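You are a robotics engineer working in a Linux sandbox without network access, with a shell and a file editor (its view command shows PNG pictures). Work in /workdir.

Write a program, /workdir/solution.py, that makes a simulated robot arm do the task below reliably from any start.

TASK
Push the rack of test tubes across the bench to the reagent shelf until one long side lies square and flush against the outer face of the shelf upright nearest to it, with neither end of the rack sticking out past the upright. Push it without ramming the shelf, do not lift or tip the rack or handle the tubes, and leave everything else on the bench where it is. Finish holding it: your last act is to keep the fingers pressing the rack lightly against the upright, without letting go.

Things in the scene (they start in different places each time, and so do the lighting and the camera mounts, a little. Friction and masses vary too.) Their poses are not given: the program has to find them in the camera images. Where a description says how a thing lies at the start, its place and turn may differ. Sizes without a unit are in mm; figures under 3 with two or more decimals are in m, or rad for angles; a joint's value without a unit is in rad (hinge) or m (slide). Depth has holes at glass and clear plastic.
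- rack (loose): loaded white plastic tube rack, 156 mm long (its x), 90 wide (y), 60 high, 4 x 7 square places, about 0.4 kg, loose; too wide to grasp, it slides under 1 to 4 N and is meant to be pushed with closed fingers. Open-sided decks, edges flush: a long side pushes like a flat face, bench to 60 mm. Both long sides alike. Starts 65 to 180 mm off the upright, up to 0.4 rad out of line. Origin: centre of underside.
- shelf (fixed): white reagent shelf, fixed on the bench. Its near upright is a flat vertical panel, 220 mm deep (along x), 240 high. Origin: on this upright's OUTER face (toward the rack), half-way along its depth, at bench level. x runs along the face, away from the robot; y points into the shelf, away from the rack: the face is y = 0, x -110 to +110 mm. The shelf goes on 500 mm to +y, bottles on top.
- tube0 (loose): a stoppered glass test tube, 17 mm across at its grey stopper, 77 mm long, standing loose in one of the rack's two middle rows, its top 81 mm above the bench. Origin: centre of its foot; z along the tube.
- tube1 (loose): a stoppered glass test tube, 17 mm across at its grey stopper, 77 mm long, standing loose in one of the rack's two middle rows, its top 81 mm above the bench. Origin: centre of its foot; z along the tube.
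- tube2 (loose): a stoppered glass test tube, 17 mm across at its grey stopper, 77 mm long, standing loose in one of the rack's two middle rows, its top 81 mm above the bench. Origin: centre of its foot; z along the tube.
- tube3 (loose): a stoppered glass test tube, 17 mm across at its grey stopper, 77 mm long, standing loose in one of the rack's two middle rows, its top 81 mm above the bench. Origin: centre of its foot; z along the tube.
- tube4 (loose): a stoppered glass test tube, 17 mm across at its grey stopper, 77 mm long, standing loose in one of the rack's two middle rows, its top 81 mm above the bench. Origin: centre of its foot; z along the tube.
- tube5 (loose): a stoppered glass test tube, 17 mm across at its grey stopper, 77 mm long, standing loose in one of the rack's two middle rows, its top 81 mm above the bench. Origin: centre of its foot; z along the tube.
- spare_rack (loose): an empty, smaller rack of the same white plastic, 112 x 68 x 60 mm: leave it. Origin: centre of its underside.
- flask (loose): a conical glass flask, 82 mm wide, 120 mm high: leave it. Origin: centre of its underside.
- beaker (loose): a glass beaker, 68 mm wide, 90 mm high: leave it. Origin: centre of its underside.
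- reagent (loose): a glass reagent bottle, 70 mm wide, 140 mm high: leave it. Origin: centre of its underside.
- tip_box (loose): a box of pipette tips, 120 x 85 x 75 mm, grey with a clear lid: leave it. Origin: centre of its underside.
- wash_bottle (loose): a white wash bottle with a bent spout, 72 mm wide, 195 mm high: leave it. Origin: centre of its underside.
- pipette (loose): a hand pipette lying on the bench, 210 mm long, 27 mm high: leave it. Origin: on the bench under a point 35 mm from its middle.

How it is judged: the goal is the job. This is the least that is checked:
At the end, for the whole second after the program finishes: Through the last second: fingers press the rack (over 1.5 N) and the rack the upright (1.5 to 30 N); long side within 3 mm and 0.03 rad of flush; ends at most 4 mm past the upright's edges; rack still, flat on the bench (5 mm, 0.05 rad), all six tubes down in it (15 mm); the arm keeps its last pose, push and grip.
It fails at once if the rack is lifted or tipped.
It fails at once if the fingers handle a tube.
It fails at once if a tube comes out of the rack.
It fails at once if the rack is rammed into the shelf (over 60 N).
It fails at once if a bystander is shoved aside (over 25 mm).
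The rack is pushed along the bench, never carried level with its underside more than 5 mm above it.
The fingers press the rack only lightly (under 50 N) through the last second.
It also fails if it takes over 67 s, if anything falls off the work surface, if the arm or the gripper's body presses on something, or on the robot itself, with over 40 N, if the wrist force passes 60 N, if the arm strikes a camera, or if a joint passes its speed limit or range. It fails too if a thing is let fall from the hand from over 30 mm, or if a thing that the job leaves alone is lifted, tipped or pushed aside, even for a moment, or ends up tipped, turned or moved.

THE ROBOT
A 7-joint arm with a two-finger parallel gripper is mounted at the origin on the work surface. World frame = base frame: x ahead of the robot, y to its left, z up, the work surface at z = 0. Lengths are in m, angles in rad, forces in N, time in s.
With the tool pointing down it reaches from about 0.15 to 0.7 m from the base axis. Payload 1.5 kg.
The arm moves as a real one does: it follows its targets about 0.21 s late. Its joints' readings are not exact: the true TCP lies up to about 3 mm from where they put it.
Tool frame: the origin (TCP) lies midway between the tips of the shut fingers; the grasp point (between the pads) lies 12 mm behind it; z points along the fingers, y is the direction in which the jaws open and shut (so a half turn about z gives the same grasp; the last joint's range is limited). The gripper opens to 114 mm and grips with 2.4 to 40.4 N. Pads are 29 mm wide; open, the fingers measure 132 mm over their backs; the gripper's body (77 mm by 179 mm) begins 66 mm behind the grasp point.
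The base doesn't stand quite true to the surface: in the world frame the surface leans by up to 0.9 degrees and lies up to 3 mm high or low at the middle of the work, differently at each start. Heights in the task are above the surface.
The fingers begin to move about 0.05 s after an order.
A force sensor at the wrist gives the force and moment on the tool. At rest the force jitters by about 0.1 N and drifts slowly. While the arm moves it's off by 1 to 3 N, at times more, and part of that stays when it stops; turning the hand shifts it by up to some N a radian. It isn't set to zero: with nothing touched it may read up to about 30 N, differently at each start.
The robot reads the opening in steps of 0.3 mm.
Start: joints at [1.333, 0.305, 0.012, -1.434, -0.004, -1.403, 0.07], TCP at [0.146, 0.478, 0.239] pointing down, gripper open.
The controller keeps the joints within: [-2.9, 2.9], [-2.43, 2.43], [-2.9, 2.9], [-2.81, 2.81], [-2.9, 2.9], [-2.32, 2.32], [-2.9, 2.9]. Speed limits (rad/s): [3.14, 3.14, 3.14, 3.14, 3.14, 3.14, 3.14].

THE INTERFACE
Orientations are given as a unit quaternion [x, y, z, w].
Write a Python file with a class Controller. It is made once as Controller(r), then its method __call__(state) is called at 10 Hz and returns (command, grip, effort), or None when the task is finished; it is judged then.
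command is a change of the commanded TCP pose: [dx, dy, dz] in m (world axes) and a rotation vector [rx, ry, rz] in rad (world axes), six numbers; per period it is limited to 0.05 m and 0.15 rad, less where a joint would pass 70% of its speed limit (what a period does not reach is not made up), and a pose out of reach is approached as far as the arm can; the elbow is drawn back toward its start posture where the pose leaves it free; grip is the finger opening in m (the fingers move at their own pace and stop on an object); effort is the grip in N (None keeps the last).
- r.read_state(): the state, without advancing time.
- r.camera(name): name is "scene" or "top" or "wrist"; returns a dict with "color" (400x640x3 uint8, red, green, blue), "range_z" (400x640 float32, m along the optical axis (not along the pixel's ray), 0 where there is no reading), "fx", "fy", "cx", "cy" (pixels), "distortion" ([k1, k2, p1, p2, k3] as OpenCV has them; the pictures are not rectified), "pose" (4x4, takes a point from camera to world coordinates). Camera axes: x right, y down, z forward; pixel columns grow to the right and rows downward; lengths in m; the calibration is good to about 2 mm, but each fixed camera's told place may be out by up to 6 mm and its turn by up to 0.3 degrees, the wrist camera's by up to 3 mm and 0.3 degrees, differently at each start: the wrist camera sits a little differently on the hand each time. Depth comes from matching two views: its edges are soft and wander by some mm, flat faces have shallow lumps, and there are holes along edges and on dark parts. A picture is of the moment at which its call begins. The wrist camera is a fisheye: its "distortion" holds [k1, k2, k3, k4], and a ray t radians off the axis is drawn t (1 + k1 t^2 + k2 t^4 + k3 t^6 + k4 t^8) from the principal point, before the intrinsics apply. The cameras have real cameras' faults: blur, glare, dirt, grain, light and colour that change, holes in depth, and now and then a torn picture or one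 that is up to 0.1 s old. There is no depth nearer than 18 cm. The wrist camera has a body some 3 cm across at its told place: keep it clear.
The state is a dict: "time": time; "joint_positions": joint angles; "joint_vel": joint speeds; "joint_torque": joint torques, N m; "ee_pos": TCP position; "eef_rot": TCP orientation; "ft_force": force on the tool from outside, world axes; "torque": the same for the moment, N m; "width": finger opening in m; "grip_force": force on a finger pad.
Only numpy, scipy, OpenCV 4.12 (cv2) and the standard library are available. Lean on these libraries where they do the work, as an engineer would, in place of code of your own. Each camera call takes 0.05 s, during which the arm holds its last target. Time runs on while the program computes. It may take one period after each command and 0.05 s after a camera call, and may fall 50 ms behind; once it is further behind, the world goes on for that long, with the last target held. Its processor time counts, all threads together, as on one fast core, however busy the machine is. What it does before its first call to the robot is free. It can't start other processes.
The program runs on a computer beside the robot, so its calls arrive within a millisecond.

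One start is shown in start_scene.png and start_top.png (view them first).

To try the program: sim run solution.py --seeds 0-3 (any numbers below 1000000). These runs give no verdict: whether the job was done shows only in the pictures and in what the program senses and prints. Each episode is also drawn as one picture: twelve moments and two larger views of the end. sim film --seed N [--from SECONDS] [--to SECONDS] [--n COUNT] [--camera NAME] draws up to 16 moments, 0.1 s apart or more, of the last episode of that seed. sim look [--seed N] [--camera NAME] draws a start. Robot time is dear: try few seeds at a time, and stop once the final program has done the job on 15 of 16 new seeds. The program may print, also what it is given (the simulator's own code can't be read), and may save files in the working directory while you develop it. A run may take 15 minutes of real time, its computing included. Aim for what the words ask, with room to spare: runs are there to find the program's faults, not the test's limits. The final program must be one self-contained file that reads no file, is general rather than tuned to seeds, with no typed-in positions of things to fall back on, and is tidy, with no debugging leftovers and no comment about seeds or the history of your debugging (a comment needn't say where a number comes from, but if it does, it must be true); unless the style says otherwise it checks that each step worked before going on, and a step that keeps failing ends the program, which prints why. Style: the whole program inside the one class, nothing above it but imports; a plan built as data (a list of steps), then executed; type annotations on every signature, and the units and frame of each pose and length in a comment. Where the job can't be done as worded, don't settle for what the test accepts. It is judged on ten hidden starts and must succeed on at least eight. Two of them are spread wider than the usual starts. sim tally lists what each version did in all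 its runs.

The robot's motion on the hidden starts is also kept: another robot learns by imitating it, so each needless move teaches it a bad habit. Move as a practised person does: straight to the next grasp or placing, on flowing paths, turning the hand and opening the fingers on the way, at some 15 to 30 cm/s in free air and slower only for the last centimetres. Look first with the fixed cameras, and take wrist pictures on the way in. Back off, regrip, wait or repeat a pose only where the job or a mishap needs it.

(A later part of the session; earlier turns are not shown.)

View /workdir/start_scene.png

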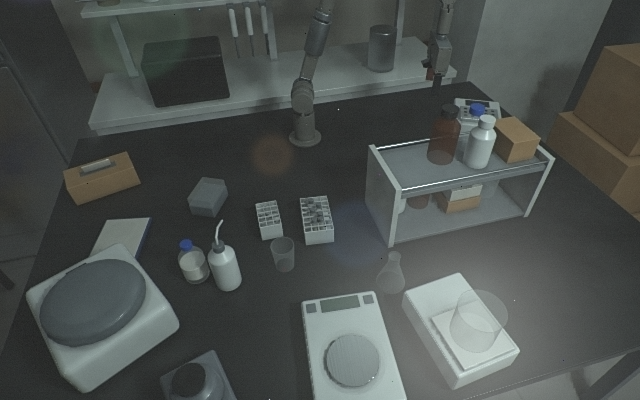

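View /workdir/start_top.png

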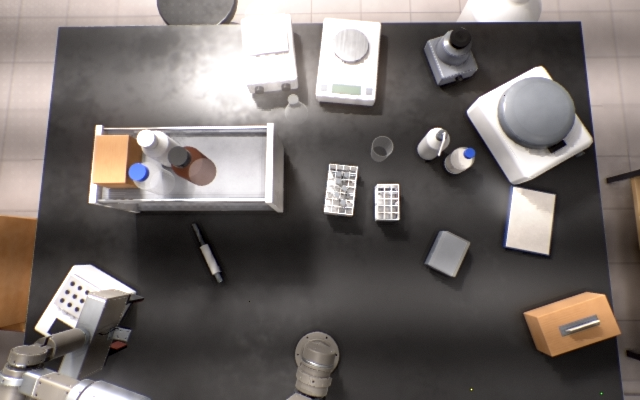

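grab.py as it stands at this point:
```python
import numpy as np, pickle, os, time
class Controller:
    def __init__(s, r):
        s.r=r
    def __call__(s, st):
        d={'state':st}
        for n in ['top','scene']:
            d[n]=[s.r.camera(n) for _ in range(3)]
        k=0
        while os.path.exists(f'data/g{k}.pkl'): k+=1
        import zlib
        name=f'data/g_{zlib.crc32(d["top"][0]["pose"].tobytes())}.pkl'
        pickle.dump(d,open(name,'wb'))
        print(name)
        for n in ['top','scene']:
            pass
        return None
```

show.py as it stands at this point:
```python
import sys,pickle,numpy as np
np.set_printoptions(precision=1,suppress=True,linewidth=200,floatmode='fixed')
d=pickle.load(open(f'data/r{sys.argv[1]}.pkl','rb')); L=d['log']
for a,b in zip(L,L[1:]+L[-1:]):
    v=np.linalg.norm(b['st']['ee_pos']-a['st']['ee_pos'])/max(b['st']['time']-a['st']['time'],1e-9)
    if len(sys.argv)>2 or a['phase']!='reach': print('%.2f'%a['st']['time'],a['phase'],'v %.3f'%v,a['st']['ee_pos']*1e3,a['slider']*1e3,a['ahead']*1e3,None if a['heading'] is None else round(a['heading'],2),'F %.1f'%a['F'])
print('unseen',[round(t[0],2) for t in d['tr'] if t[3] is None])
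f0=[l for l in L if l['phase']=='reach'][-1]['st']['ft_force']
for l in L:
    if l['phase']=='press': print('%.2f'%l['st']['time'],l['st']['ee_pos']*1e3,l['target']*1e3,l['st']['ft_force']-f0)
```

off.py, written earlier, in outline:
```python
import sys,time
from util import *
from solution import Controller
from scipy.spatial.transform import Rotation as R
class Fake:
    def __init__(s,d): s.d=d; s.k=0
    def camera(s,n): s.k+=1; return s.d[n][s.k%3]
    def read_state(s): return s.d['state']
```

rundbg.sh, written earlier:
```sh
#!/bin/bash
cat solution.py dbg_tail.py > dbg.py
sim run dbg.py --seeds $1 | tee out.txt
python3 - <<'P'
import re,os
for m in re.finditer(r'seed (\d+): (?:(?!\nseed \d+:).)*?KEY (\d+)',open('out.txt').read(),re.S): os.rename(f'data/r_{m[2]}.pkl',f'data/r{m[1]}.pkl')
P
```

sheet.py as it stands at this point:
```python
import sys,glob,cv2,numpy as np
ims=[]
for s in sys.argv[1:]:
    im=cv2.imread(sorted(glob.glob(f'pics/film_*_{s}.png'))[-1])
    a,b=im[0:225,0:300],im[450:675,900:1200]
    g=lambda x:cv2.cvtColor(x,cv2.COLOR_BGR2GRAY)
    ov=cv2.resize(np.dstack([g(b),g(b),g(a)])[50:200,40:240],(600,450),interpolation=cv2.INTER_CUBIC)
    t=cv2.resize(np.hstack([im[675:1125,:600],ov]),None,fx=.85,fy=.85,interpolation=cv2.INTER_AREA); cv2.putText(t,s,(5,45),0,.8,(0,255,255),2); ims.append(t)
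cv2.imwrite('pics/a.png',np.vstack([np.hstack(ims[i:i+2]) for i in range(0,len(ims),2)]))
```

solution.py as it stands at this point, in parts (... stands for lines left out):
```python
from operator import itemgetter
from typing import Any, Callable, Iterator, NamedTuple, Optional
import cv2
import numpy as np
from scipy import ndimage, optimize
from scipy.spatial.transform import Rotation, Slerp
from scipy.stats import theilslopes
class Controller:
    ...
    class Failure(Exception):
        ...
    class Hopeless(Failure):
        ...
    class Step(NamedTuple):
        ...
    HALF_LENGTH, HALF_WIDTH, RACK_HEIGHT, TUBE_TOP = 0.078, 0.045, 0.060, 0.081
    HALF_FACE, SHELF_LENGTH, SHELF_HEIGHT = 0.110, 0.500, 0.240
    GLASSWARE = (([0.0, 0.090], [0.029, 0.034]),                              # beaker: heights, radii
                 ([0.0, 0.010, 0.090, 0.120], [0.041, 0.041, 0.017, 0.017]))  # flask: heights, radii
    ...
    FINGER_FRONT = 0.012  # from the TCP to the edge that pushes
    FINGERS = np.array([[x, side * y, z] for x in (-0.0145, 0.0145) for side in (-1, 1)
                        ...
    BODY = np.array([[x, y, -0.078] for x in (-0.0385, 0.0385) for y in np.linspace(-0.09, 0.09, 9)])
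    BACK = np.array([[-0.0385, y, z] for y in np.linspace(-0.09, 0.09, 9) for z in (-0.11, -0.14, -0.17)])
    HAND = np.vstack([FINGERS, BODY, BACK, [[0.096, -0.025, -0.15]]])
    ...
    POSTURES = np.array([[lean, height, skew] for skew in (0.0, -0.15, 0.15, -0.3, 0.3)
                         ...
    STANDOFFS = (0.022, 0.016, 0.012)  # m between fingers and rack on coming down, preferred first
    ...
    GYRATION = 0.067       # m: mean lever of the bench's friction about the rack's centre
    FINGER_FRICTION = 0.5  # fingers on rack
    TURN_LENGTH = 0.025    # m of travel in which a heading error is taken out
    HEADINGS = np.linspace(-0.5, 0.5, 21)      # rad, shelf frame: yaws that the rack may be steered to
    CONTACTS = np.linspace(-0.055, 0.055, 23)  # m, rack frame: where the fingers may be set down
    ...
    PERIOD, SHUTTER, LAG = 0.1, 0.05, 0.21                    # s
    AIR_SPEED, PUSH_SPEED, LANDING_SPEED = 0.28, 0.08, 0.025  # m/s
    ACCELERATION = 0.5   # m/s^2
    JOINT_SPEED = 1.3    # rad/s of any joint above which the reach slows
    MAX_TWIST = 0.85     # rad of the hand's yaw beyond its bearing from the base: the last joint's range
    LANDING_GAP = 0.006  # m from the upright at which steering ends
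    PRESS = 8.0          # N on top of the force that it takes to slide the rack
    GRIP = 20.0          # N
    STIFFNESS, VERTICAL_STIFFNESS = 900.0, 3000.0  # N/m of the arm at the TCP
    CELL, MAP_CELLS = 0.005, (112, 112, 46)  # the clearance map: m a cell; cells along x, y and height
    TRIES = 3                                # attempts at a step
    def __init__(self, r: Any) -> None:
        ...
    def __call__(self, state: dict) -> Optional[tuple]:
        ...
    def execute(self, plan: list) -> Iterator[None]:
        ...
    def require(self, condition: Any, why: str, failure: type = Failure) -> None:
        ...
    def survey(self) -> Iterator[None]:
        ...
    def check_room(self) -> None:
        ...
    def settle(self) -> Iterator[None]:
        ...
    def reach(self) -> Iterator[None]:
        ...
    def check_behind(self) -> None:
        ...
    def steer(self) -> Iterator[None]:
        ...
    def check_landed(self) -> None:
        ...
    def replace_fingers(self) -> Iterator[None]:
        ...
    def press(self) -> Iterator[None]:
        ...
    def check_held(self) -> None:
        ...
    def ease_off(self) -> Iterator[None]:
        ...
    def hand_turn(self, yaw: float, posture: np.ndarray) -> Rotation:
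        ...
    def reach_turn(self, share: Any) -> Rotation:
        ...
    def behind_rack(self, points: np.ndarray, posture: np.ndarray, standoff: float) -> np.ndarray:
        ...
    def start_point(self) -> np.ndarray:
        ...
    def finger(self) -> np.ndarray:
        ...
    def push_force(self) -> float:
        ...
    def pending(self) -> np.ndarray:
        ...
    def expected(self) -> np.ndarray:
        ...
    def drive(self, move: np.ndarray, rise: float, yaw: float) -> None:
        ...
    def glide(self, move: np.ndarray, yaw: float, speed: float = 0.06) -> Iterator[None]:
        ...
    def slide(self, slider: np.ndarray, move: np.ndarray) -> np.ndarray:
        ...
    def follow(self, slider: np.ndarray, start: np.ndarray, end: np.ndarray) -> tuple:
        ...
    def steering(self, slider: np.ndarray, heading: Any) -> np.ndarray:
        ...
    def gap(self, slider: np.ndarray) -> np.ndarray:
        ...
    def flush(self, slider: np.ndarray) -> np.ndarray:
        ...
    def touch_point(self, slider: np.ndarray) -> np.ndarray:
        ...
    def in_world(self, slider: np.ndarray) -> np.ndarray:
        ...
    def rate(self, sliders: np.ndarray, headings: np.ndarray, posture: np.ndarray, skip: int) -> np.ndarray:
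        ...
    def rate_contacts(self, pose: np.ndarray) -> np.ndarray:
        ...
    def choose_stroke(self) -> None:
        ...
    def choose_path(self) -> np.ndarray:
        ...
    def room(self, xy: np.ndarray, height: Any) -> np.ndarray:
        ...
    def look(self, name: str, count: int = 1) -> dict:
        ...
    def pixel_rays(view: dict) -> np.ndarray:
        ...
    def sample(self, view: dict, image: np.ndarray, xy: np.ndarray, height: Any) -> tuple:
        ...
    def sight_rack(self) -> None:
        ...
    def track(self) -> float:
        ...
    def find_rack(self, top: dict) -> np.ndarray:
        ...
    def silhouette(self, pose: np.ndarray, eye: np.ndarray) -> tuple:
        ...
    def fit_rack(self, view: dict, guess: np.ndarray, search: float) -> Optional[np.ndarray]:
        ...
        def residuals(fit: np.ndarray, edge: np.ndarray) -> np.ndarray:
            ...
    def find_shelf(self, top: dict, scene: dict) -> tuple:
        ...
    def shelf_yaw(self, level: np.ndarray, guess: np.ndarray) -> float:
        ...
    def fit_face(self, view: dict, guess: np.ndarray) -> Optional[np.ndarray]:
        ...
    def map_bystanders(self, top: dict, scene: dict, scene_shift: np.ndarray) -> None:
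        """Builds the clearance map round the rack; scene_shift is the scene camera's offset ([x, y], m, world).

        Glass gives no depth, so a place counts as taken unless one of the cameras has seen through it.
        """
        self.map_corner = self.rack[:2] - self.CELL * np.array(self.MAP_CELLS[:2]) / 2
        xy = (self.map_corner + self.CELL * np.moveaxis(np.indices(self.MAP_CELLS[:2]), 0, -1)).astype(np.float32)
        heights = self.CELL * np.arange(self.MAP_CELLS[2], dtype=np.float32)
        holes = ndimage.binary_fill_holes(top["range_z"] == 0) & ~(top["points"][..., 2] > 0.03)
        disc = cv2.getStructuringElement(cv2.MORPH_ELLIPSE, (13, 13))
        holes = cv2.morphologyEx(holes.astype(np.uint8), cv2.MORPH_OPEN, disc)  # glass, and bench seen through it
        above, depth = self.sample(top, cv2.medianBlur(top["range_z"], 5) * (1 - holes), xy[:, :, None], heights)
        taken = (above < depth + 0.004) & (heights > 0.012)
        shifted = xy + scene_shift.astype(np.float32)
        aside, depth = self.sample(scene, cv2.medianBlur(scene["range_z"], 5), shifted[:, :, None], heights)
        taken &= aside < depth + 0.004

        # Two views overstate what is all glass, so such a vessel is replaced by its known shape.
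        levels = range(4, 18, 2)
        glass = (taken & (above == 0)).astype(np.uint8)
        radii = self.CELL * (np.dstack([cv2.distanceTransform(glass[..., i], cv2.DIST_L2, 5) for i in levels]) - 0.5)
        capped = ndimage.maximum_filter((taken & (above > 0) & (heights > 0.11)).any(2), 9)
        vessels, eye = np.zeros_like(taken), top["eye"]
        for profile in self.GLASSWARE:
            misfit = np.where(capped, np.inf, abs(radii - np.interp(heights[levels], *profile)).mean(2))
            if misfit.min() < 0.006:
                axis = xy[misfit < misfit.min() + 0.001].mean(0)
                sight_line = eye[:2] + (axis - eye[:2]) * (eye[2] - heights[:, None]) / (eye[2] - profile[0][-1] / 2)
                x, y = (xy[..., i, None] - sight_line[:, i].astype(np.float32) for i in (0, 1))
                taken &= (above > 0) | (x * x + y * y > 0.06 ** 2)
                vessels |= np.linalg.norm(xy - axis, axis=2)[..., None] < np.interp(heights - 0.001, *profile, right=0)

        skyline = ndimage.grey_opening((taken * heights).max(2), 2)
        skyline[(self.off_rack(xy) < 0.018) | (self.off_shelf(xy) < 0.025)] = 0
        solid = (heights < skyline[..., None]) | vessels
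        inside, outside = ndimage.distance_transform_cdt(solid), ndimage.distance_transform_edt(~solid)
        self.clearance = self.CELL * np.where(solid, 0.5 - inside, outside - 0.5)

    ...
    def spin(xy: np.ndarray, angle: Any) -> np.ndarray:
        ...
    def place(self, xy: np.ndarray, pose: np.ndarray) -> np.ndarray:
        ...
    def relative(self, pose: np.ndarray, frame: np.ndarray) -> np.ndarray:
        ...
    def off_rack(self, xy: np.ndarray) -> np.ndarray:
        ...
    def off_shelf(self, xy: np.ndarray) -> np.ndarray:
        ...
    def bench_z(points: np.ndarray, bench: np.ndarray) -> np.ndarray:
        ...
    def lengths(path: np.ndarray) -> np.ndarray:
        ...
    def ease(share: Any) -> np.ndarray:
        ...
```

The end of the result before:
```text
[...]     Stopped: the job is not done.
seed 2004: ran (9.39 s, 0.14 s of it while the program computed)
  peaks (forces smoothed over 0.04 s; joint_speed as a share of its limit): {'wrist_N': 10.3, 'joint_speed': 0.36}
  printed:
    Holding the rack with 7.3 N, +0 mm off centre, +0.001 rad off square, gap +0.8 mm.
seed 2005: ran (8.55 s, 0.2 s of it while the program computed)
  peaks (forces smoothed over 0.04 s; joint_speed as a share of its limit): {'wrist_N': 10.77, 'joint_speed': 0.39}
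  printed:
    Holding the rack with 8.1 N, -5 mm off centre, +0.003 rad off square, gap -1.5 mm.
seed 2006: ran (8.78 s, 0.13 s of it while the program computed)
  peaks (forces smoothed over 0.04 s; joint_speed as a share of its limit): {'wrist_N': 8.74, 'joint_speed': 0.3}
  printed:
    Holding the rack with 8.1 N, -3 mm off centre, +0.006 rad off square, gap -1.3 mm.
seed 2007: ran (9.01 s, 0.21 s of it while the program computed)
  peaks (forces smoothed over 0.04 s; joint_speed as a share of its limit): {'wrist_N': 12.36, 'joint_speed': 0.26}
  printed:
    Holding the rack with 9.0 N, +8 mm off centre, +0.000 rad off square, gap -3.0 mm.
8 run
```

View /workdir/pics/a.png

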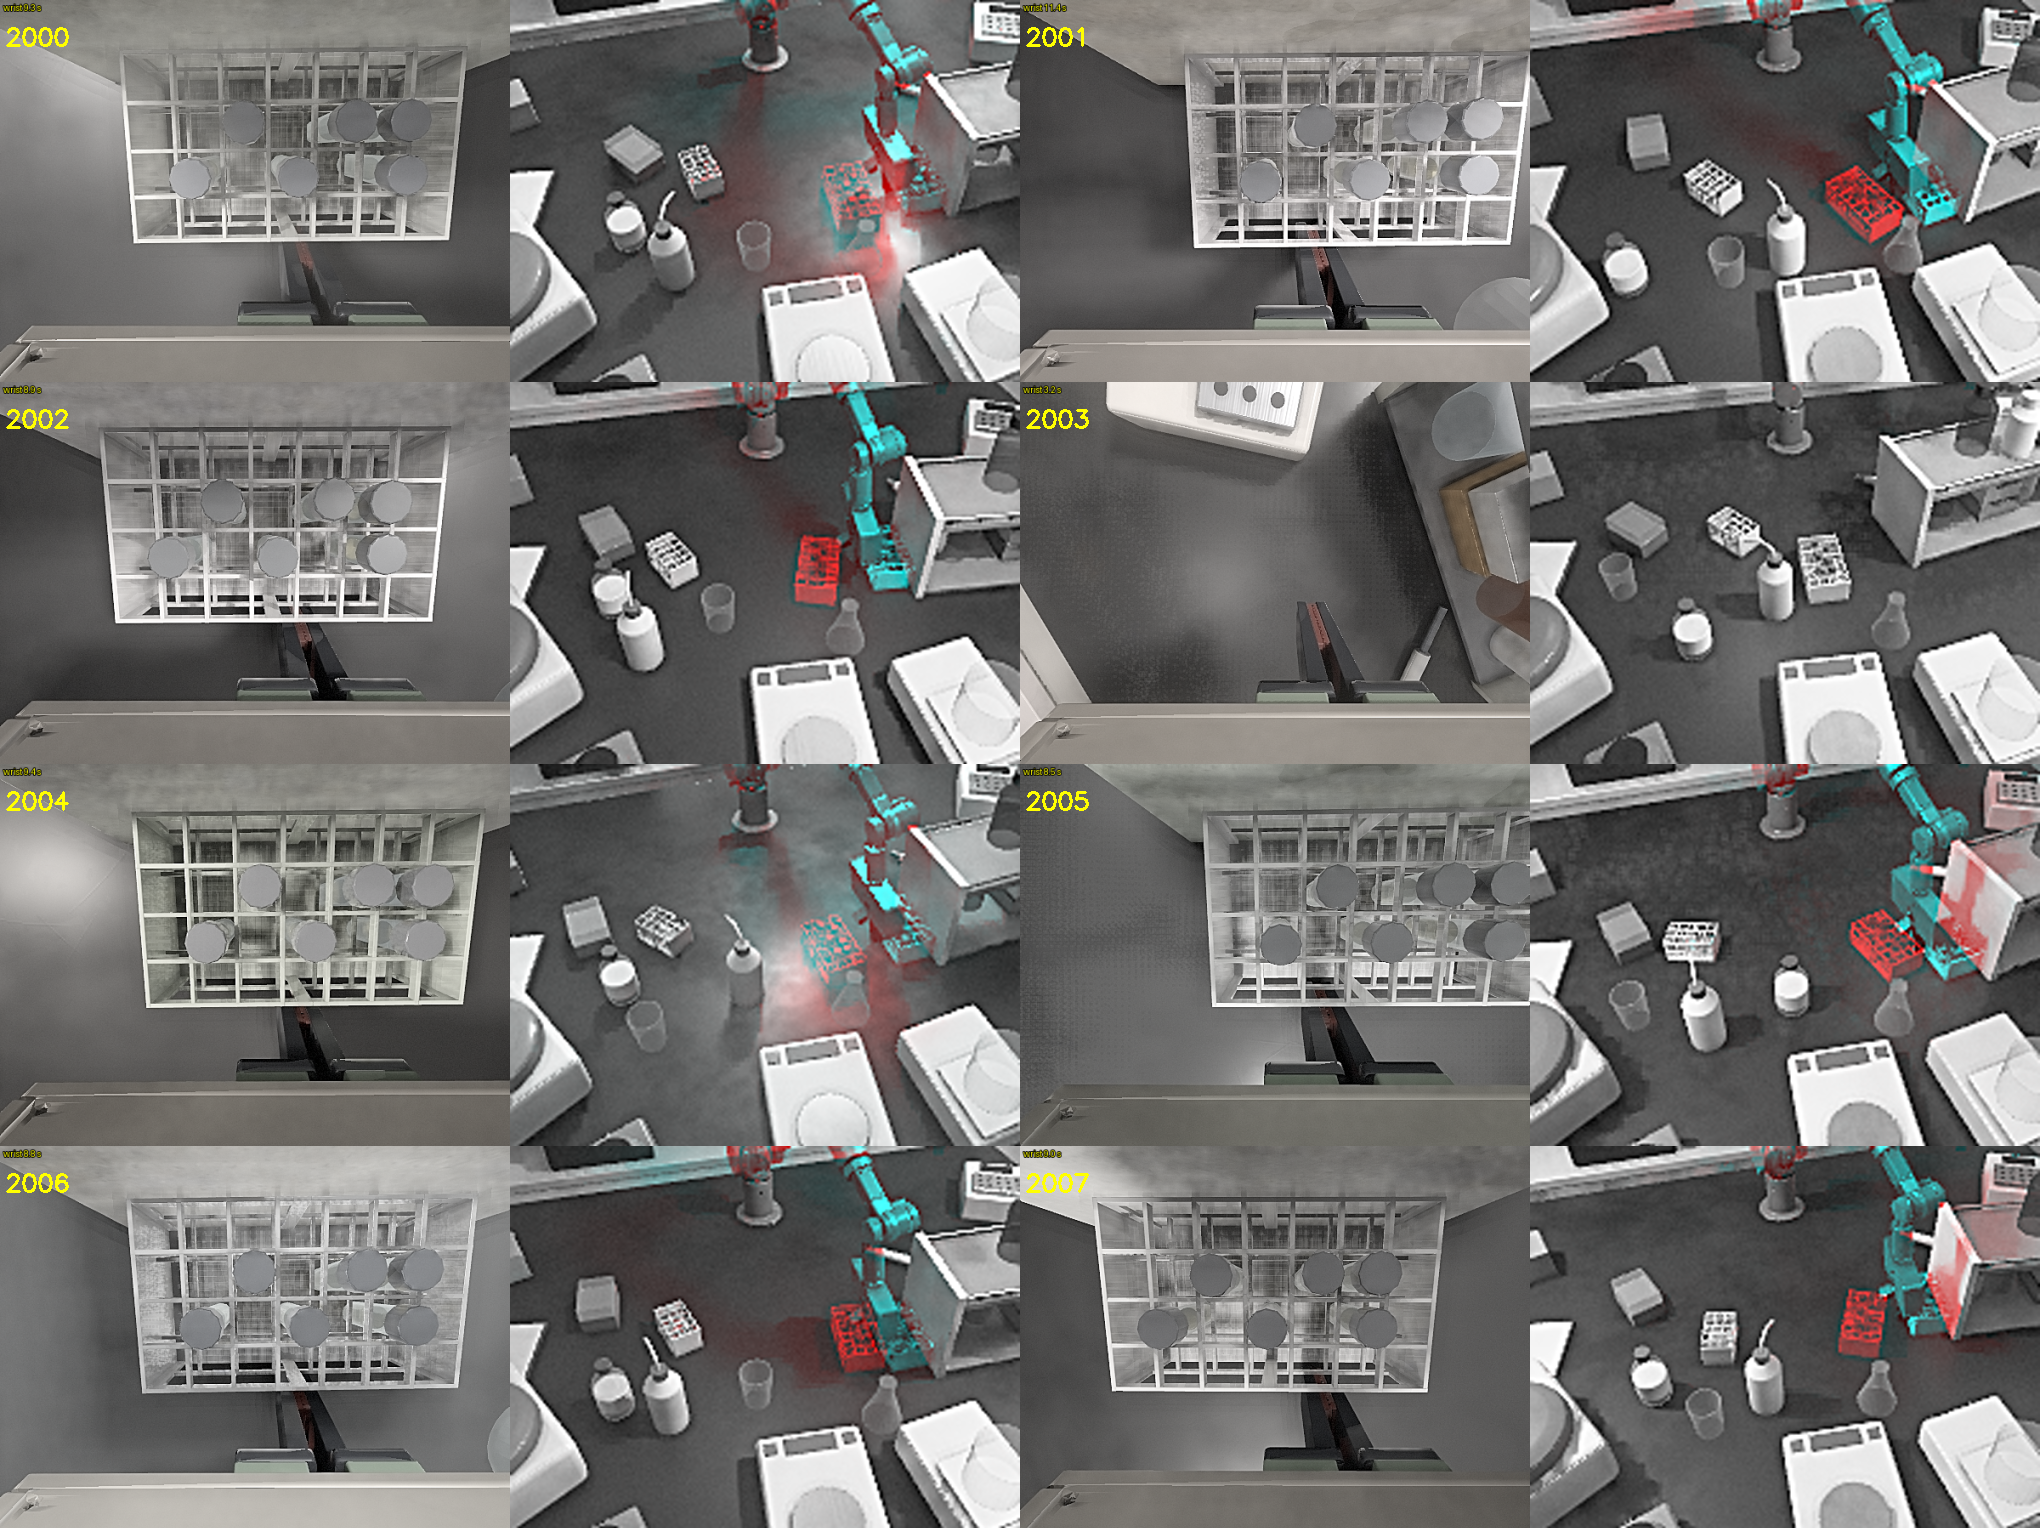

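```bash
cd /workdir; for s in 2003 1009; do n=$(sim run grab.py --seeds $s | grep -o 'data/g_[0-9]*.pkl'); mv $n data/s$s.pkl; done; ./rundbg.sh 2001 | grep -v drawn; python3 show.py 2001 | cut -c1-140; cat > maps.py <<'E'
from off import *
ims=[]
for i in sys.argv[1:]:
    c=make(i); list(c.survey()); p=c.path
    sl=np.r_[c.relative(c.rack,c.shelf),c.contact]; cost=c.rate(np.tile(sl,(21,1)),c.HEADINGS,c.posture,0)
    print(i,sl,c.standoff,c.posture,round(c.hand_room,3),cost.min().round(1))
    im=cv2.resize(hcol(((c.clearance<0).sum(2)*.005)[::-1,::-1],0,.22),None,fx=6,fy=6,interpolation=cv2.INTER_NEAREST)
    px=lambda xy:np.round(672-((xy-c.map_corner)/c.CELL+.5)[...,::-1]*6).astype(np.int32)
    cv2.polylines(im,[px(c.place(np.array([[-1,-1],[1,-1],[1,1],[-1,1]])*[.078,.045],c.rack))],True,(255,255,255))
    cv2.polylines(im,[px(c.place(np.array([[-.11,0],[.11,0]]),c.shelf)),px(p[:,:2])],False,(255,255,255))
    for q in px((c.hand_turn(c.rack[2],c.posture).apply(c.HAND)+c.start_point())[:,:2]): cv2.circle(im,tuple(map(int,q)),2,(255,0,255),-1)
    cv2.putText(im,str(i),(5,25),0,.8,(255,255,255)); ims.append(im)
cv2.imwrite('pics/a.png',np.hstack(ims))
E
python3 maps.py 2003 1009 20
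```

View /workdir/pics/a.png

```text
seed 2001: ran (11.72 s, 0.17 s of it while the program computed)
  peaks (forces smoothed over 0.04 s; joint_speed as a share of its limit): {'wrist_N': 9.21, 'joint_speed': 0.4}
  printed:
    Holding the rack with 7.4 N, +7 mm off centre, +0.002 rad off square, gap +1.7 mm.
    KEY 966465754 [('survey', 0.0), ('reach', 0.42), ('steer', 4.12), ('press', 6.88)] contact -0.010000000000000002 0.022 [0.14  0.016 0.   ] room 0.042
1 run
4.12 steer v 0.103 [681.4 -41.8  50.4] [  -5.5 -198.8  231.4   -6.6] [  -5.5 -198.8  231.4   -6.6] None F -0.2
4.28 steer v 0.075 [681.1 -40.3  35.1] [  -5.5 -199.3  234.9   -6.4] [  -5.5 -199.3  234.9   -7.9] None F -0.3
4.42 steer v 0.080 [679.2 -37.5  24.3] [  -5.5 -198.9  230.6   -7.1] [  -5.5 -198.9  230.6   -9.4] None F -0.2
4.58 steer v 0.076 [674.1 -33.2  14.3] [  -5.2 -198.6  231.2  -10.6] [  -5.2 -198.6  231.2  -12.5] None F -0.3
4.72 steer v 0.073 [668.8 -24.1   9.9] [  -5.1 -198.6  230.9  -12.4] [  -9.4 -191.5  180.2  -13.8] None F -0.8
4.88 steer v 0.073 [662.4 -15.4  11.4] [  -5.9 -197.1  210.9  -13.6] [ -10.5 -186.4  153.1  -13.6] None F 0.2
5.03 steer v 0.083 [654.0  -8.4  12.8] [  -8.8 -189.4  136.2  -14.2] [ -11.9 -177.9   83.2  -14.2] None F 1.0
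5.17 steer v 0.064 [647.2   2.0  14.0] [ -11.2 -178.5   77.8  -14.1] [  -7.1 -166.5   92.0  -14.1] None F -0.1
5.33 steer v 0.077 [646.6  11.6  14.4] [ -10.3 -169.0   71.0  -13.8] [  -5.5 -156.9   91.5  -13.8] None F 0.5
5.47 steer v 0.092 [647.4  23.1  14.4] [  -7.9 -157.5   75.5  -14.0] [  -3.1 -145.4   96.3  -14.0] None F 0.0
5.62 steer v 0.077 [652.8  35.6  16.4] [  -3.6 -145.5  108.0  -12.8] [   0.9 -133.4  133.0  -12.7] None F -0.1
5.78 steer v 0.077 [655.8  46.6  14.8] [  -0.6 -135.2  117.0  -11.7] [  -5.7 -126.1   52.3  -11.7] None F 0.5
5.92 steer v 0.087 [654.2  56.9   9.8] [   0.3 -125.2   97.7  -11.6] [  -4.2 -114.8   34.8  -11.6] None F 0.2
6.08 steer v 0.086 [646.1  66.7   7.1] [  -1.5 -118.2   45.1  -13.3] [  -6.4 -108.7  -28.0  -13.3] None F 0.8
6.22 steer v 0.080 [637.0  75.8   7.3] [  -5.7 -107.0  -44.1  -12.7] [  -9.9  -97.4 -117.3  -13.1] None F -0.4
6.38 steer v 0.081 [628.6  84.1   8.9] [  -7.9 -100.3 -109.7  -14.6] [ -11.1  -90.2 -184.0  -14.6] None F -0.1
6.53 steer v 0.079 [620.7  93.3  10.1] [ -10.6  -89.0 -196.0  -13.7] [ -12.2  -78.6 -262.6  -13.7] None F -0.8
6.67 steer v 0.061 [614.2 103.3  10.9] [ -12.0  -80.1 -265.6  -14.0] [ -10.8  -73.3 -293.3  -14.0] None F -1.3
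6.83 press v 0.032 [609.7 111.3  11.2] [ -12.4  -73.0 -316.6  -14.4] [ -10.8  -68.7 -329.2  -14.4] None F -0.1
6.97 press v 0.009 [609.6 116.0  11.4] [ -12.4  -73.0 -316.6  -14.4] [ -10.8  -68.7 -329.2  -14.4] None F -0.3
7.08 press v 0.017 [610.4 116.5  11.7] [ -12.4  -73.0 -316.6  -14.4] [ -10.8  -68.7 -329.2  -14.4] None F -0.5
7.17 press v 0.063 [611.8 117.0  12.5] [ -12.4  -73.0 -316.6  -14.4] [ -10.8  -68.7 -329.2  -14.4] None F 0.8
7.28 press v 0.056 [616.8 118.5  16.0] [ -12.4  -73.0 -316.6  -14.4] [ -10.8  -68.7 -329.2  -14.4] None F 0.6
7.38 press v 0.027 [621.8 120.6  17.4] [ -12.4  -73.0 -316.6  -14.4] [ -10.8  -68.7 -329.2  -14.4] None F 1.4
7.47 press v 0.038 [623.9 122.0  16.6] [ -12.4  -73.0 -316.6  -14.4] [ -10.8  -68.7 -329.2  -14.4] None F 2.4
7.58 press v 0.056 [626.1 125.0  15.7] [ -12.4  -73.0 -316.6  -14.4] [ -10.8  -68.7 -329.2  -14.4] None F 3.1
7.67 press v 0.020 [627.8 130.4  15.0] [ -12.4  -73.0 -316.6  -14.4] [ -10.8  -68.7 -329.2  -14.4] None F 1.8
7.78 press v 0.019 [628.1 132.1  14.1] [ -12.4  -73.0 -316.6  -14.4] [ -10.8  -68.7 -329.2  -14.4] None F 2.7
7.88 press v 0.035 [629.7 132.9  13.3] [ -12.4  -73.0 -316.6  -14.4] [ -10.8  -68.7 -329.2  -14.4] None F 3.8
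7.97 press v 0.030 [633.1 133.8  13.3] [ -12.4  -73.0 -316.6  -14.4] [ -10.8  -68.7 -329.2  -14.4] None F 4.9
8.07 press v 0.018 [636.0 134.3  13.5] [ -12.4  -73.0 -316.6  -14.4] [ -10.8  -68.7 -329.2  -14.4] None F 5.5
8.18 press v 0.008 [637.8 134.7  13.4] [ -12.4  -73.0 -316.6  -14.4] [ -10.8  -68.7 -329.2  -14.4] None F 6.1
8.28 press v 0.004 [638.5 134.8  13.3] [ -12.4  -73.0 -316.6  -14.4] [ -10.8  -68.7 -329.2  -14.4] None F 6.9
8.38 press v 0.003 [638.9 134.9  13.2] [ -12.4  -73.0 -316.6  -14.4] [ -10.8  -68.7 -329.2  -14.4] None F 7.0
8.47 press v 0.001 [639.2 134.9  13.1] [ -12.4  -73.0 -316.6  -14.4] [ -10.8  -68.7 -329.2  -14.4] None F 7.4
8.57 press v 0.001 [639.3 134.9  13.0] [ -12.4  -73.0 -316.6  -14.4] [ -10.8  -68.7 -329.2  -14.4] None F 7.1
8.68 press v 0.000 [639.4 134.9  13.0] [ -12.4  -73.0 -316.6  -14.4] [ -10.8  -68.7 -329.2  -14.4] None F 7.3
8.78 press v 0.003 [639.4 134.9  13.0] [ -12.4  -73.0 -316.6  -14.4] [ -10.8  -68.7 -329.2  -14.4] None F 7.2
8.88 press v 0.002 [639.7 135.0  12.8] [ -12.4  -73.0 -316.6  -14.4] [ -10.8  -68.7 -329.2  -14.4] None F 7.2
8.97 press v 0.003 [639.9 135.0  12.8] [ -12.4  -73.0 -316.6  -14.4] [ -10.8  -68.7 -329.2  -14.4] None F 7.3
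9.07 press v 0.004 [640.2 135.0  12.8] [ -12.4  -73.0 -316.6  -14.4] [ -10.8  -68.7 -329.2  -14.4] None F 7.2
9.18 press v 0.002 [640.5 135.1  12.6] [ -12.4  -73.0 -316.6  -14.4] [ -10.8  -68.7 -329.2  -14.4] None F 7.3
9.28 press v 0.003 [640.8 135.1  12.6] [ -12.4  -73.0 -316.6  -14.4] [ -10.8  -68.7 -329.2  -14.4] None F 7.2
9.38 press v 0.003 [641.0 135.1  12.4] [ -12.4  -73.0 -316.6  -14.4] [ -10.8  -68.7 -329.2  -14.4] None F 7.3
9.47 press v 0.003 [641.3 135.1  12.4] [ -12.4  -73.0 -316.6  -14.4] [ -10.8  -68.7 -329.2  -14.4] None F 7.1
9.57 press v 0.002 [641.5 135.2  12.3] [ -12.4  -73.0 -316.6  -14.4] [ -10.8  -68.7 -329.2  -14.4] None F 7.0
9.68 press v 0.002 [641.7 135.2  12.2] [ -12.4  -73.0 -316.6  -14.4] [ -10.8  -68.7 -329.2  -14.4] None F 7.1
9.78 press v 0.002 [641.9 135.2  12.1] [ -12.4  -73.0 -316.6  -14.4] [ -10.8  -68.7 -329.2  -14.4] None F 7.3
9.88 press v 0.000 [642.1 135.3  12.0] [ -12.4  -73.0 -316.6  -14.4] [ -10.8  -68.7 -329.2  -14.4] None F 7.2
9.97 press v 0.000 [642.1 135.3  12.0] [ -12.4  -73.0 -316.6  -14.4] [ -10.8  -68.7 -329.2  -14.4] None F 7.3
10.07 press v 0.001 [642.1 135.3  12.0] [ -12.4  -73.0 -316.6  -14.4] [ -10.8  -68.7 -329.2  -14.4] None F 7.3
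10.18 press v 0.000 [642.1 135.3  11.9] [ -12.4  -73.0 -316.6  -14.4] [ -10.8  -68.7 -329.2  -14.4] None F 7.2
10.28 press v 0.000 [642.1 135.3  11.9] [  6.6 -46.9   2.2 -13.8] [  6.6 -46.9   2.2 -13.8] None F 7.4
unseen []
6.83 [609.7 111.3  11.2] [610.5 120.3  14.1] [ 1.3  0.3 -1.0]
6.97 [609.6 116.0  11.4] [613.2 122.6  14.1] [ 0.7  0.4 -1.8]
7.08 [610.4 116.5  11.7] [615.8 124.9  14.1] [ 0.9  0.6 -1.2]
7.17 [611.8 117.0  12.5] [618.5 127.2  14.1] [ 1.6 -0.6 -3.0]
7.28 [616.8 118.5  16.0] [621.1 129.6  14.1] [ 1.1 -0.4 -2.1]
7.38 [621.8 120.6  17.4] [623.8 131.9  14.1] [ 1.9 -1.2 -2.8]
7.47 [623.9 122.0  16.6] [626.5 134.2  14.1] [ 2.2 -2.1 -3.5]
7.58 [626.1 125.0  15.7] [629.1 136.6  14.1] [ 2.5 -2.8 -3.1]
7.67 [627.8 130.4  15.0] [631.8 138.9  14.1] [ 1.7 -1.6 -1.6]
7.78 [628.1 132.1  14.1] [634.4 141.2  14.1] [ 1.0 -2.5 -2.9]
7.88 [629.7 132.9  13.3] [637.1 143.5  14.1] [-0.3 -3.9 -3.6]
7.97 [633.1 133.8  13.3] [637.0 144.3  13.8] [-0.3 -5.0 -2.9]
8.07 [636.0 134.3  13.5] [636.9 145.0  13.6] [-0.3 -5.6 -2.5]
8.18 [637.8 134.7  13.4] [636.8 145.5  13.3] [-0.6 -6.2 -3.1]
8.28 [638.5 134.8  13.3] [636.8 145.5  13.0] [-0.7 -7.0 -2.8]
8.38 [638.9 134.9  13.2] [636.8 145.5  12.7] [-1.0 -7.2 -2.5]
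8.47 [639.2 134.9  13.1] [636.8 145.5  12.5] [-1.0 -7.6 -2.2]
8.57 [639.3 134.9  13.0] [636.8 145.5  12.3] [-1.0 -7.3 -1.9]
8.68 [639.4 134.9  13.0] [636.8 145.5  12.0] [-0.7 -7.4 -2.1]
8.78 [639.4 134.9  13.0] [636.8 145.5  11.8] [-1.0 -7.5 -2.0]
8.88 [639.7 135.0  12.8] [636.8 145.5  11.5] [-0.9 -7.4 -2.7]
8.97 [639.9 135.0  12.8] [636.8 145.5  11.3] [-1.0 -7.5 -2.6]
9.07 [640.2 135.0  12.8] [636.8 145.5  11.0] [-0.9 -7.4 -2.7]
9.18 [640.5 135.1  12.6] [636.8 145.5  10.7] [-0.8 -7.5 -2.4]
9.28 [640.8 135.1  12.6] [636.8 145.5  10.5] [-0.8 -7.4 -2.0]
9.38 [641.0 135.1  12.4] [636.8 145.5  10.3] [-0.9 -7.5 -2.0]
9.47 [641.3 135.1  12.4] [636.8 145.5  10.0] [-0.7 -7.3 -2.2]
9.57 [641.5 135.2  12.3] [636.8 145.5   9.8] [-0.9 -7.2 -2.1]
9.68 [641.7 135.2  12.2] [636.8 145.5   9.6] [-0.9 -7.3 -2.3]
9.78 [641.9 135.2  12.1] [636.8 145.5   9.3] [-1.0 -7.5 -2.3]
9.88 [642.1 135.3  12.0] [636.8 145.5   9.1] [-0.9 -7.4 -1.9]
9.97 [642.1 135.3  12.0] [636.8 145.5   8.9] [-1.2 -7.6 -1.1]
10.07 [642.1 135.3  12.0] [636.8 145.5   8.8] [-1.4 -7.5 -0.3]
10.18 [642.1 135.3  11.9] [636.8 145.5   8.7] [-1.5 -7.5  0.4]
10.28 [642.1 135.3  11.9] [636.8 145.5   8.7] [-1.8 -7.7  1.0]
2003 [ 0.057 -0.212 -0.208  0.015] 0.012 [0.   0.04 0.3 ] -0.001 5.9
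1009 [ 0.04  -0.174 -0.018  0.015] 0.012 [0.   0.04 0.3 ] 0.015 0.0
20 [-0.007 -0.218  0.39  -0.015] 0.012 [0.   0.04 0.3 ] 0.013 0.0
```

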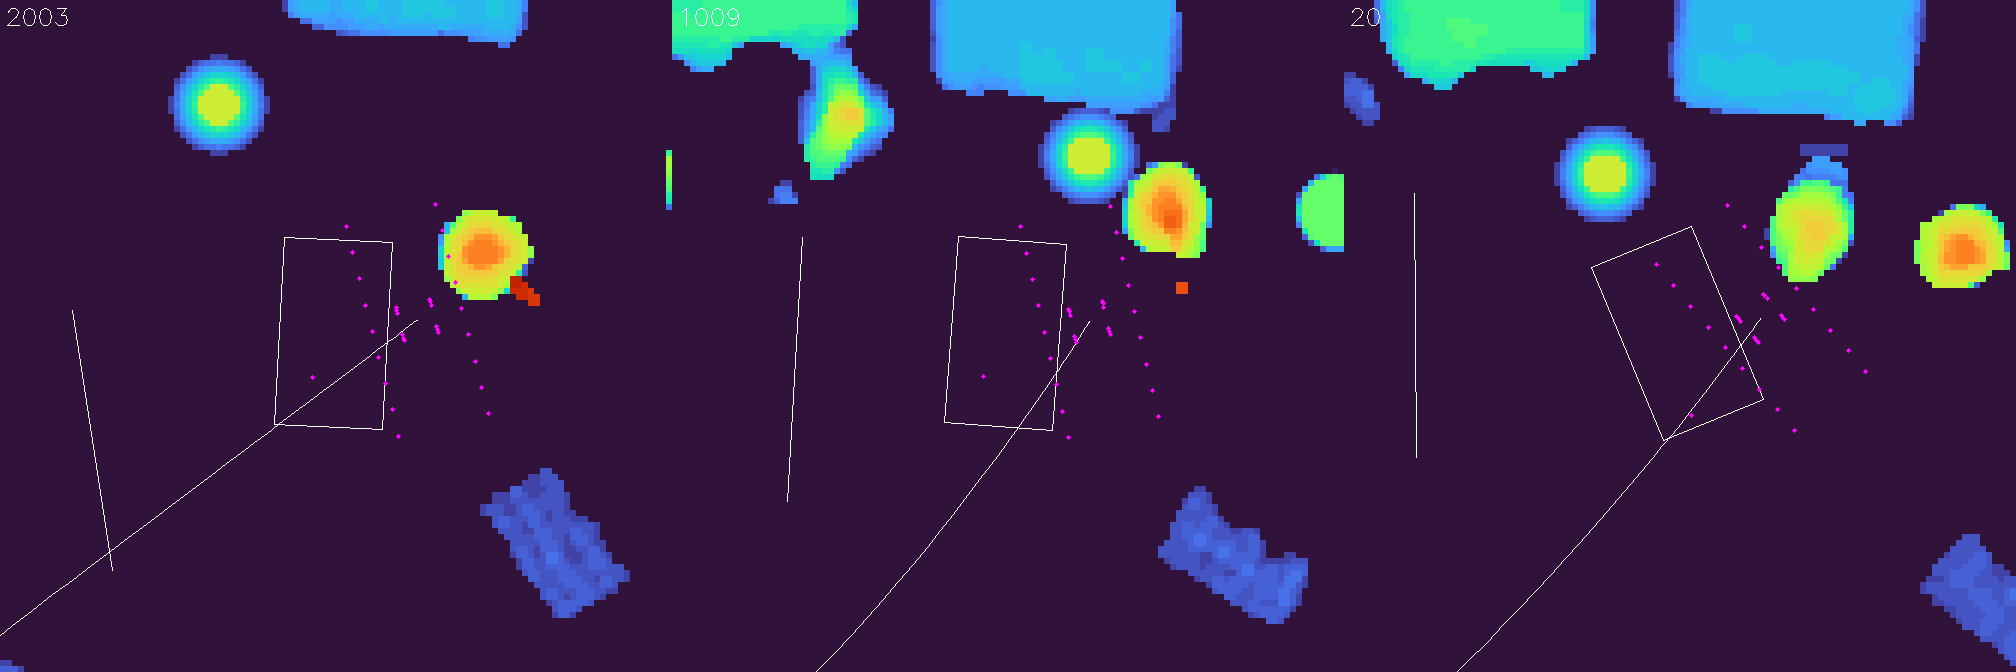

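```bash
cd /workdir; n=$(sim run grab.py --seeds 2001 | grep -o 'data/g_[0-9]*.pkl'); mv $n data/s2001.pkl; python3 - <<'E'
from off import *
c=make(1009); t,s=c.look('top',3),c.look('scene',2)
z=lambda im,b:cv2.resize(im[b[0]:b[1],b[2]:b[3]],None,fx=3,fy=3,interpolation=0)
cv2.imwrite('pics/b.png',np.hstack([z(t['color'][:,:,::-1],(70,250,220,440)),z(hcol(t['points'][...,2]),(70,250,220,440)),z(hcol(s['points'][...,2]),(160,340,240,460))]))
c=make(2001); list(c.survey()); print(c.contact,c.posture)
for sl in ([-.005,-.198,.231,-.012],[-.0006,-.135,.117,-.0117],[0,-.1,0,-.012],[0,-.07,0,-.012],[0,-.045,0,-.012],[-.015,-.07,0,-.012]):
    sl=np.array(sl); P=c.in_world(sl); ends=np.array([[.078,y] for y in np.linspace(-.045,.045,5)])
    o=[c.room(c.place(ends,P),.01).min()]
    for k in (0,3):
        b=c.behind_rack(c.BODY,c.POSTURES[k],0); o.append(c.room(c.place(b[:,:2]+[sl[3],0],P),b[:,2]).min())
    print(sl,np.array(o),c.rate(np.tile(sl,(21,1)),c.HEADINGS,c.posture,0).round(1))
E
```

View /workdir/pics/b.png

```text
-0.010000000000000002 [0.14  0.016 0.   ]
[-0.005 -0.198  0.231 -0.012] [0.016 0.048 0.048] [ 7.9  7.8  7.7  7.5  7.1  6.3  5.2  4.   2.7  1.6  1.   0.7  1.7  3.7  7.1 11.5 16.3 22.6 27.9 30.3 30.1]
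[-0.001 -0.135  0.117 -0.012] [0.002 0.043 0.045] [3.9 3.7 3.2 2.7 2.2 1.8 1.5 1.4 1.4 1.8 2.7 3.4 3.1 2.3 2.7 4.1 4.7 4.8 4.8 4.8 4.8]
[ 0.    -0.1    0.    -0.012] [0.005 0.043 0.047] [1.8 1.8 1.8 1.7 1.5 1.4 1.4 1.7 2.2 3.1 4.3 4.4 4.8 5.5 5.5 5.5 5.5 5.5 5.5 5.5 5.5]
[ 0.    -0.07   0.    -0.012] [0.034 0.038 0.044] [0.4 0.4 0.4 0.4 0.4 0.3 0.2 0.2 0.2 0.3 0.6 0.8 0.9 0.9 0.9 0.9 0.9 0.9 0.9 0.9 0.9]
[ 0.    -0.045  0.    -0.012] [0.059 0.044 0.048] [0. 0. 0. 0. 0. 0. 0. 0. 0. 0. 0. 0. 0. 0. 0. 0. 0. 0. 0. 0. 0.]
[-0.015 -0.07   0.    -0.012] [0.039 0.052 0.059] [6.9 6.9 6.9 6.9 6.9 6.7 5.9 4.7 3.5 2.4 1.5 1.3 1.1 1.1 1.1 1.1 1.1 1.1 1.1 1.1 1.1]
```

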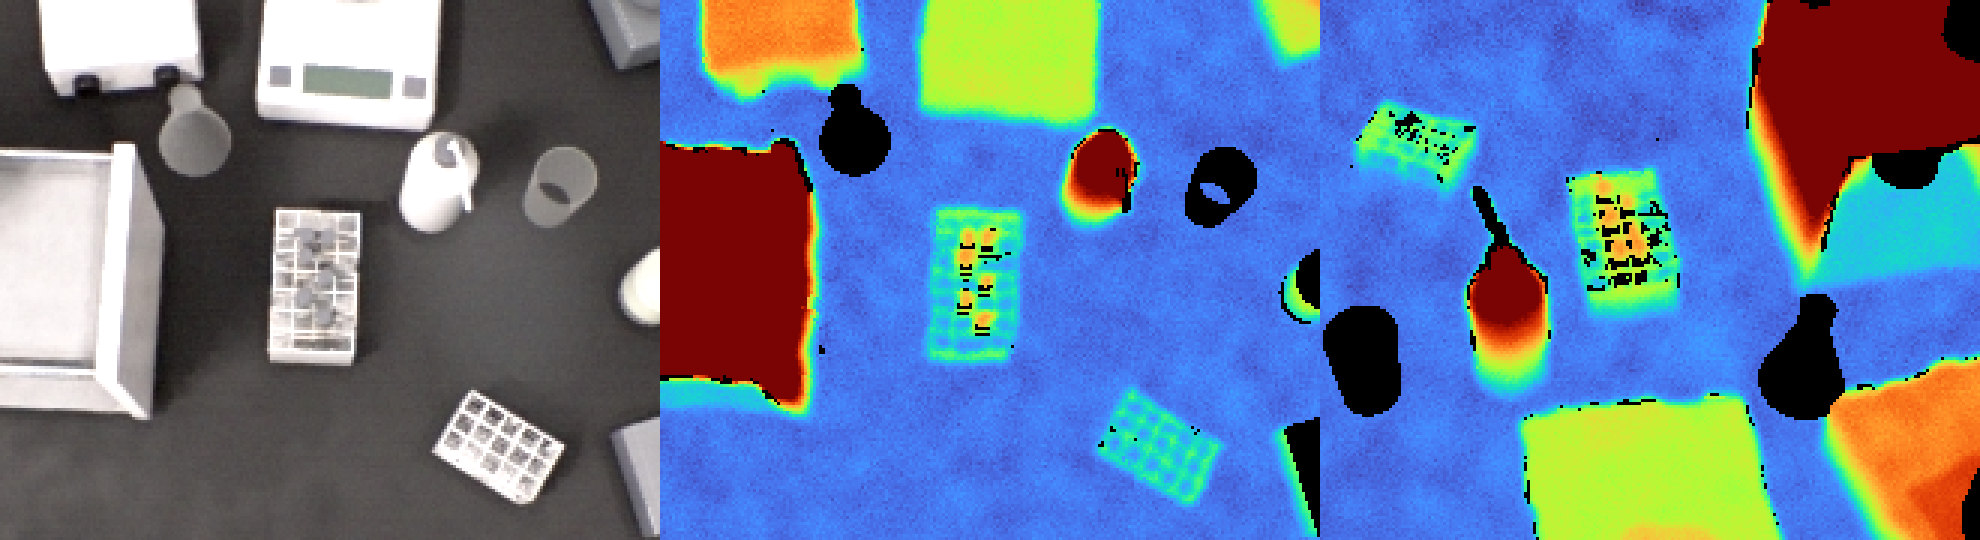

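```bash
cd /workdir; python3 - <<'E'
s=open('solution.py').read()
def rep(a,b,n=1):
    global s
    assert s.count(a)==n,(s.count(a),a)
    s=s.replace(a,b)
rep('''                axis = xy[misfit < misfit.min() + 0.001].mean(0)
''','''                here = np.linalg.norm(xy - xy[np.unravel_index(misfit.argmin(), misfit.shape)], axis=2) < 0.04
                axis = xy[here & (misfit < misfit.min() + 0.001)].mean(0)
                ruled_out |= here
''')
rep("        capped = ndimage.maximum_filter((taken & (above > 0) & (heights > 0.11)).any(2), 9)\n","        ruled_out = ndimage.maximum_filter((taken & (above > 0) & (heights > 0.11)).any(2), 9)  # under a solid cap\n")
rep("np.where(capped,","np.where(ruled_out,")
open('solution.py','w').write(s)
E
python3 maps.py 2001 1009 10; python3 - <<'E'
from off import *
c=make(2001); t,s=c.look('top',3),c.look('scene',2)
z=lambda im,b:cv2.resize(im[b[0]:b[1],b[2]:b[3]],None,fx=5,fy=5,interpolation=0)
cv2.imwrite('pics/b.png',np.hstack([z(t['color'][:,:,::-1],(80,200,230,350)),z(hcol(t['points'][...,2]),(80,200,230,350)),z(hcol(s['points'][...,2]),(190,310,320,440))]))
E
```

View /workdir/pics/a.png

View /workdir/pics/b.png

```text
2001 [-0.005 -0.199  0.226 -0.01 ] 0.022 [0.14  0.016 0.   ] 0.043 0.0
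1009 [ 0.04  -0.174 -0.018  0.015] 0.012 [0.   0.04 0.3 ] 0.015 0.0
10 [ 0.006 -0.211  0.288 -0.01 ] 0.022 [0.14  0.016 0.   ] 0.055 0.2
```

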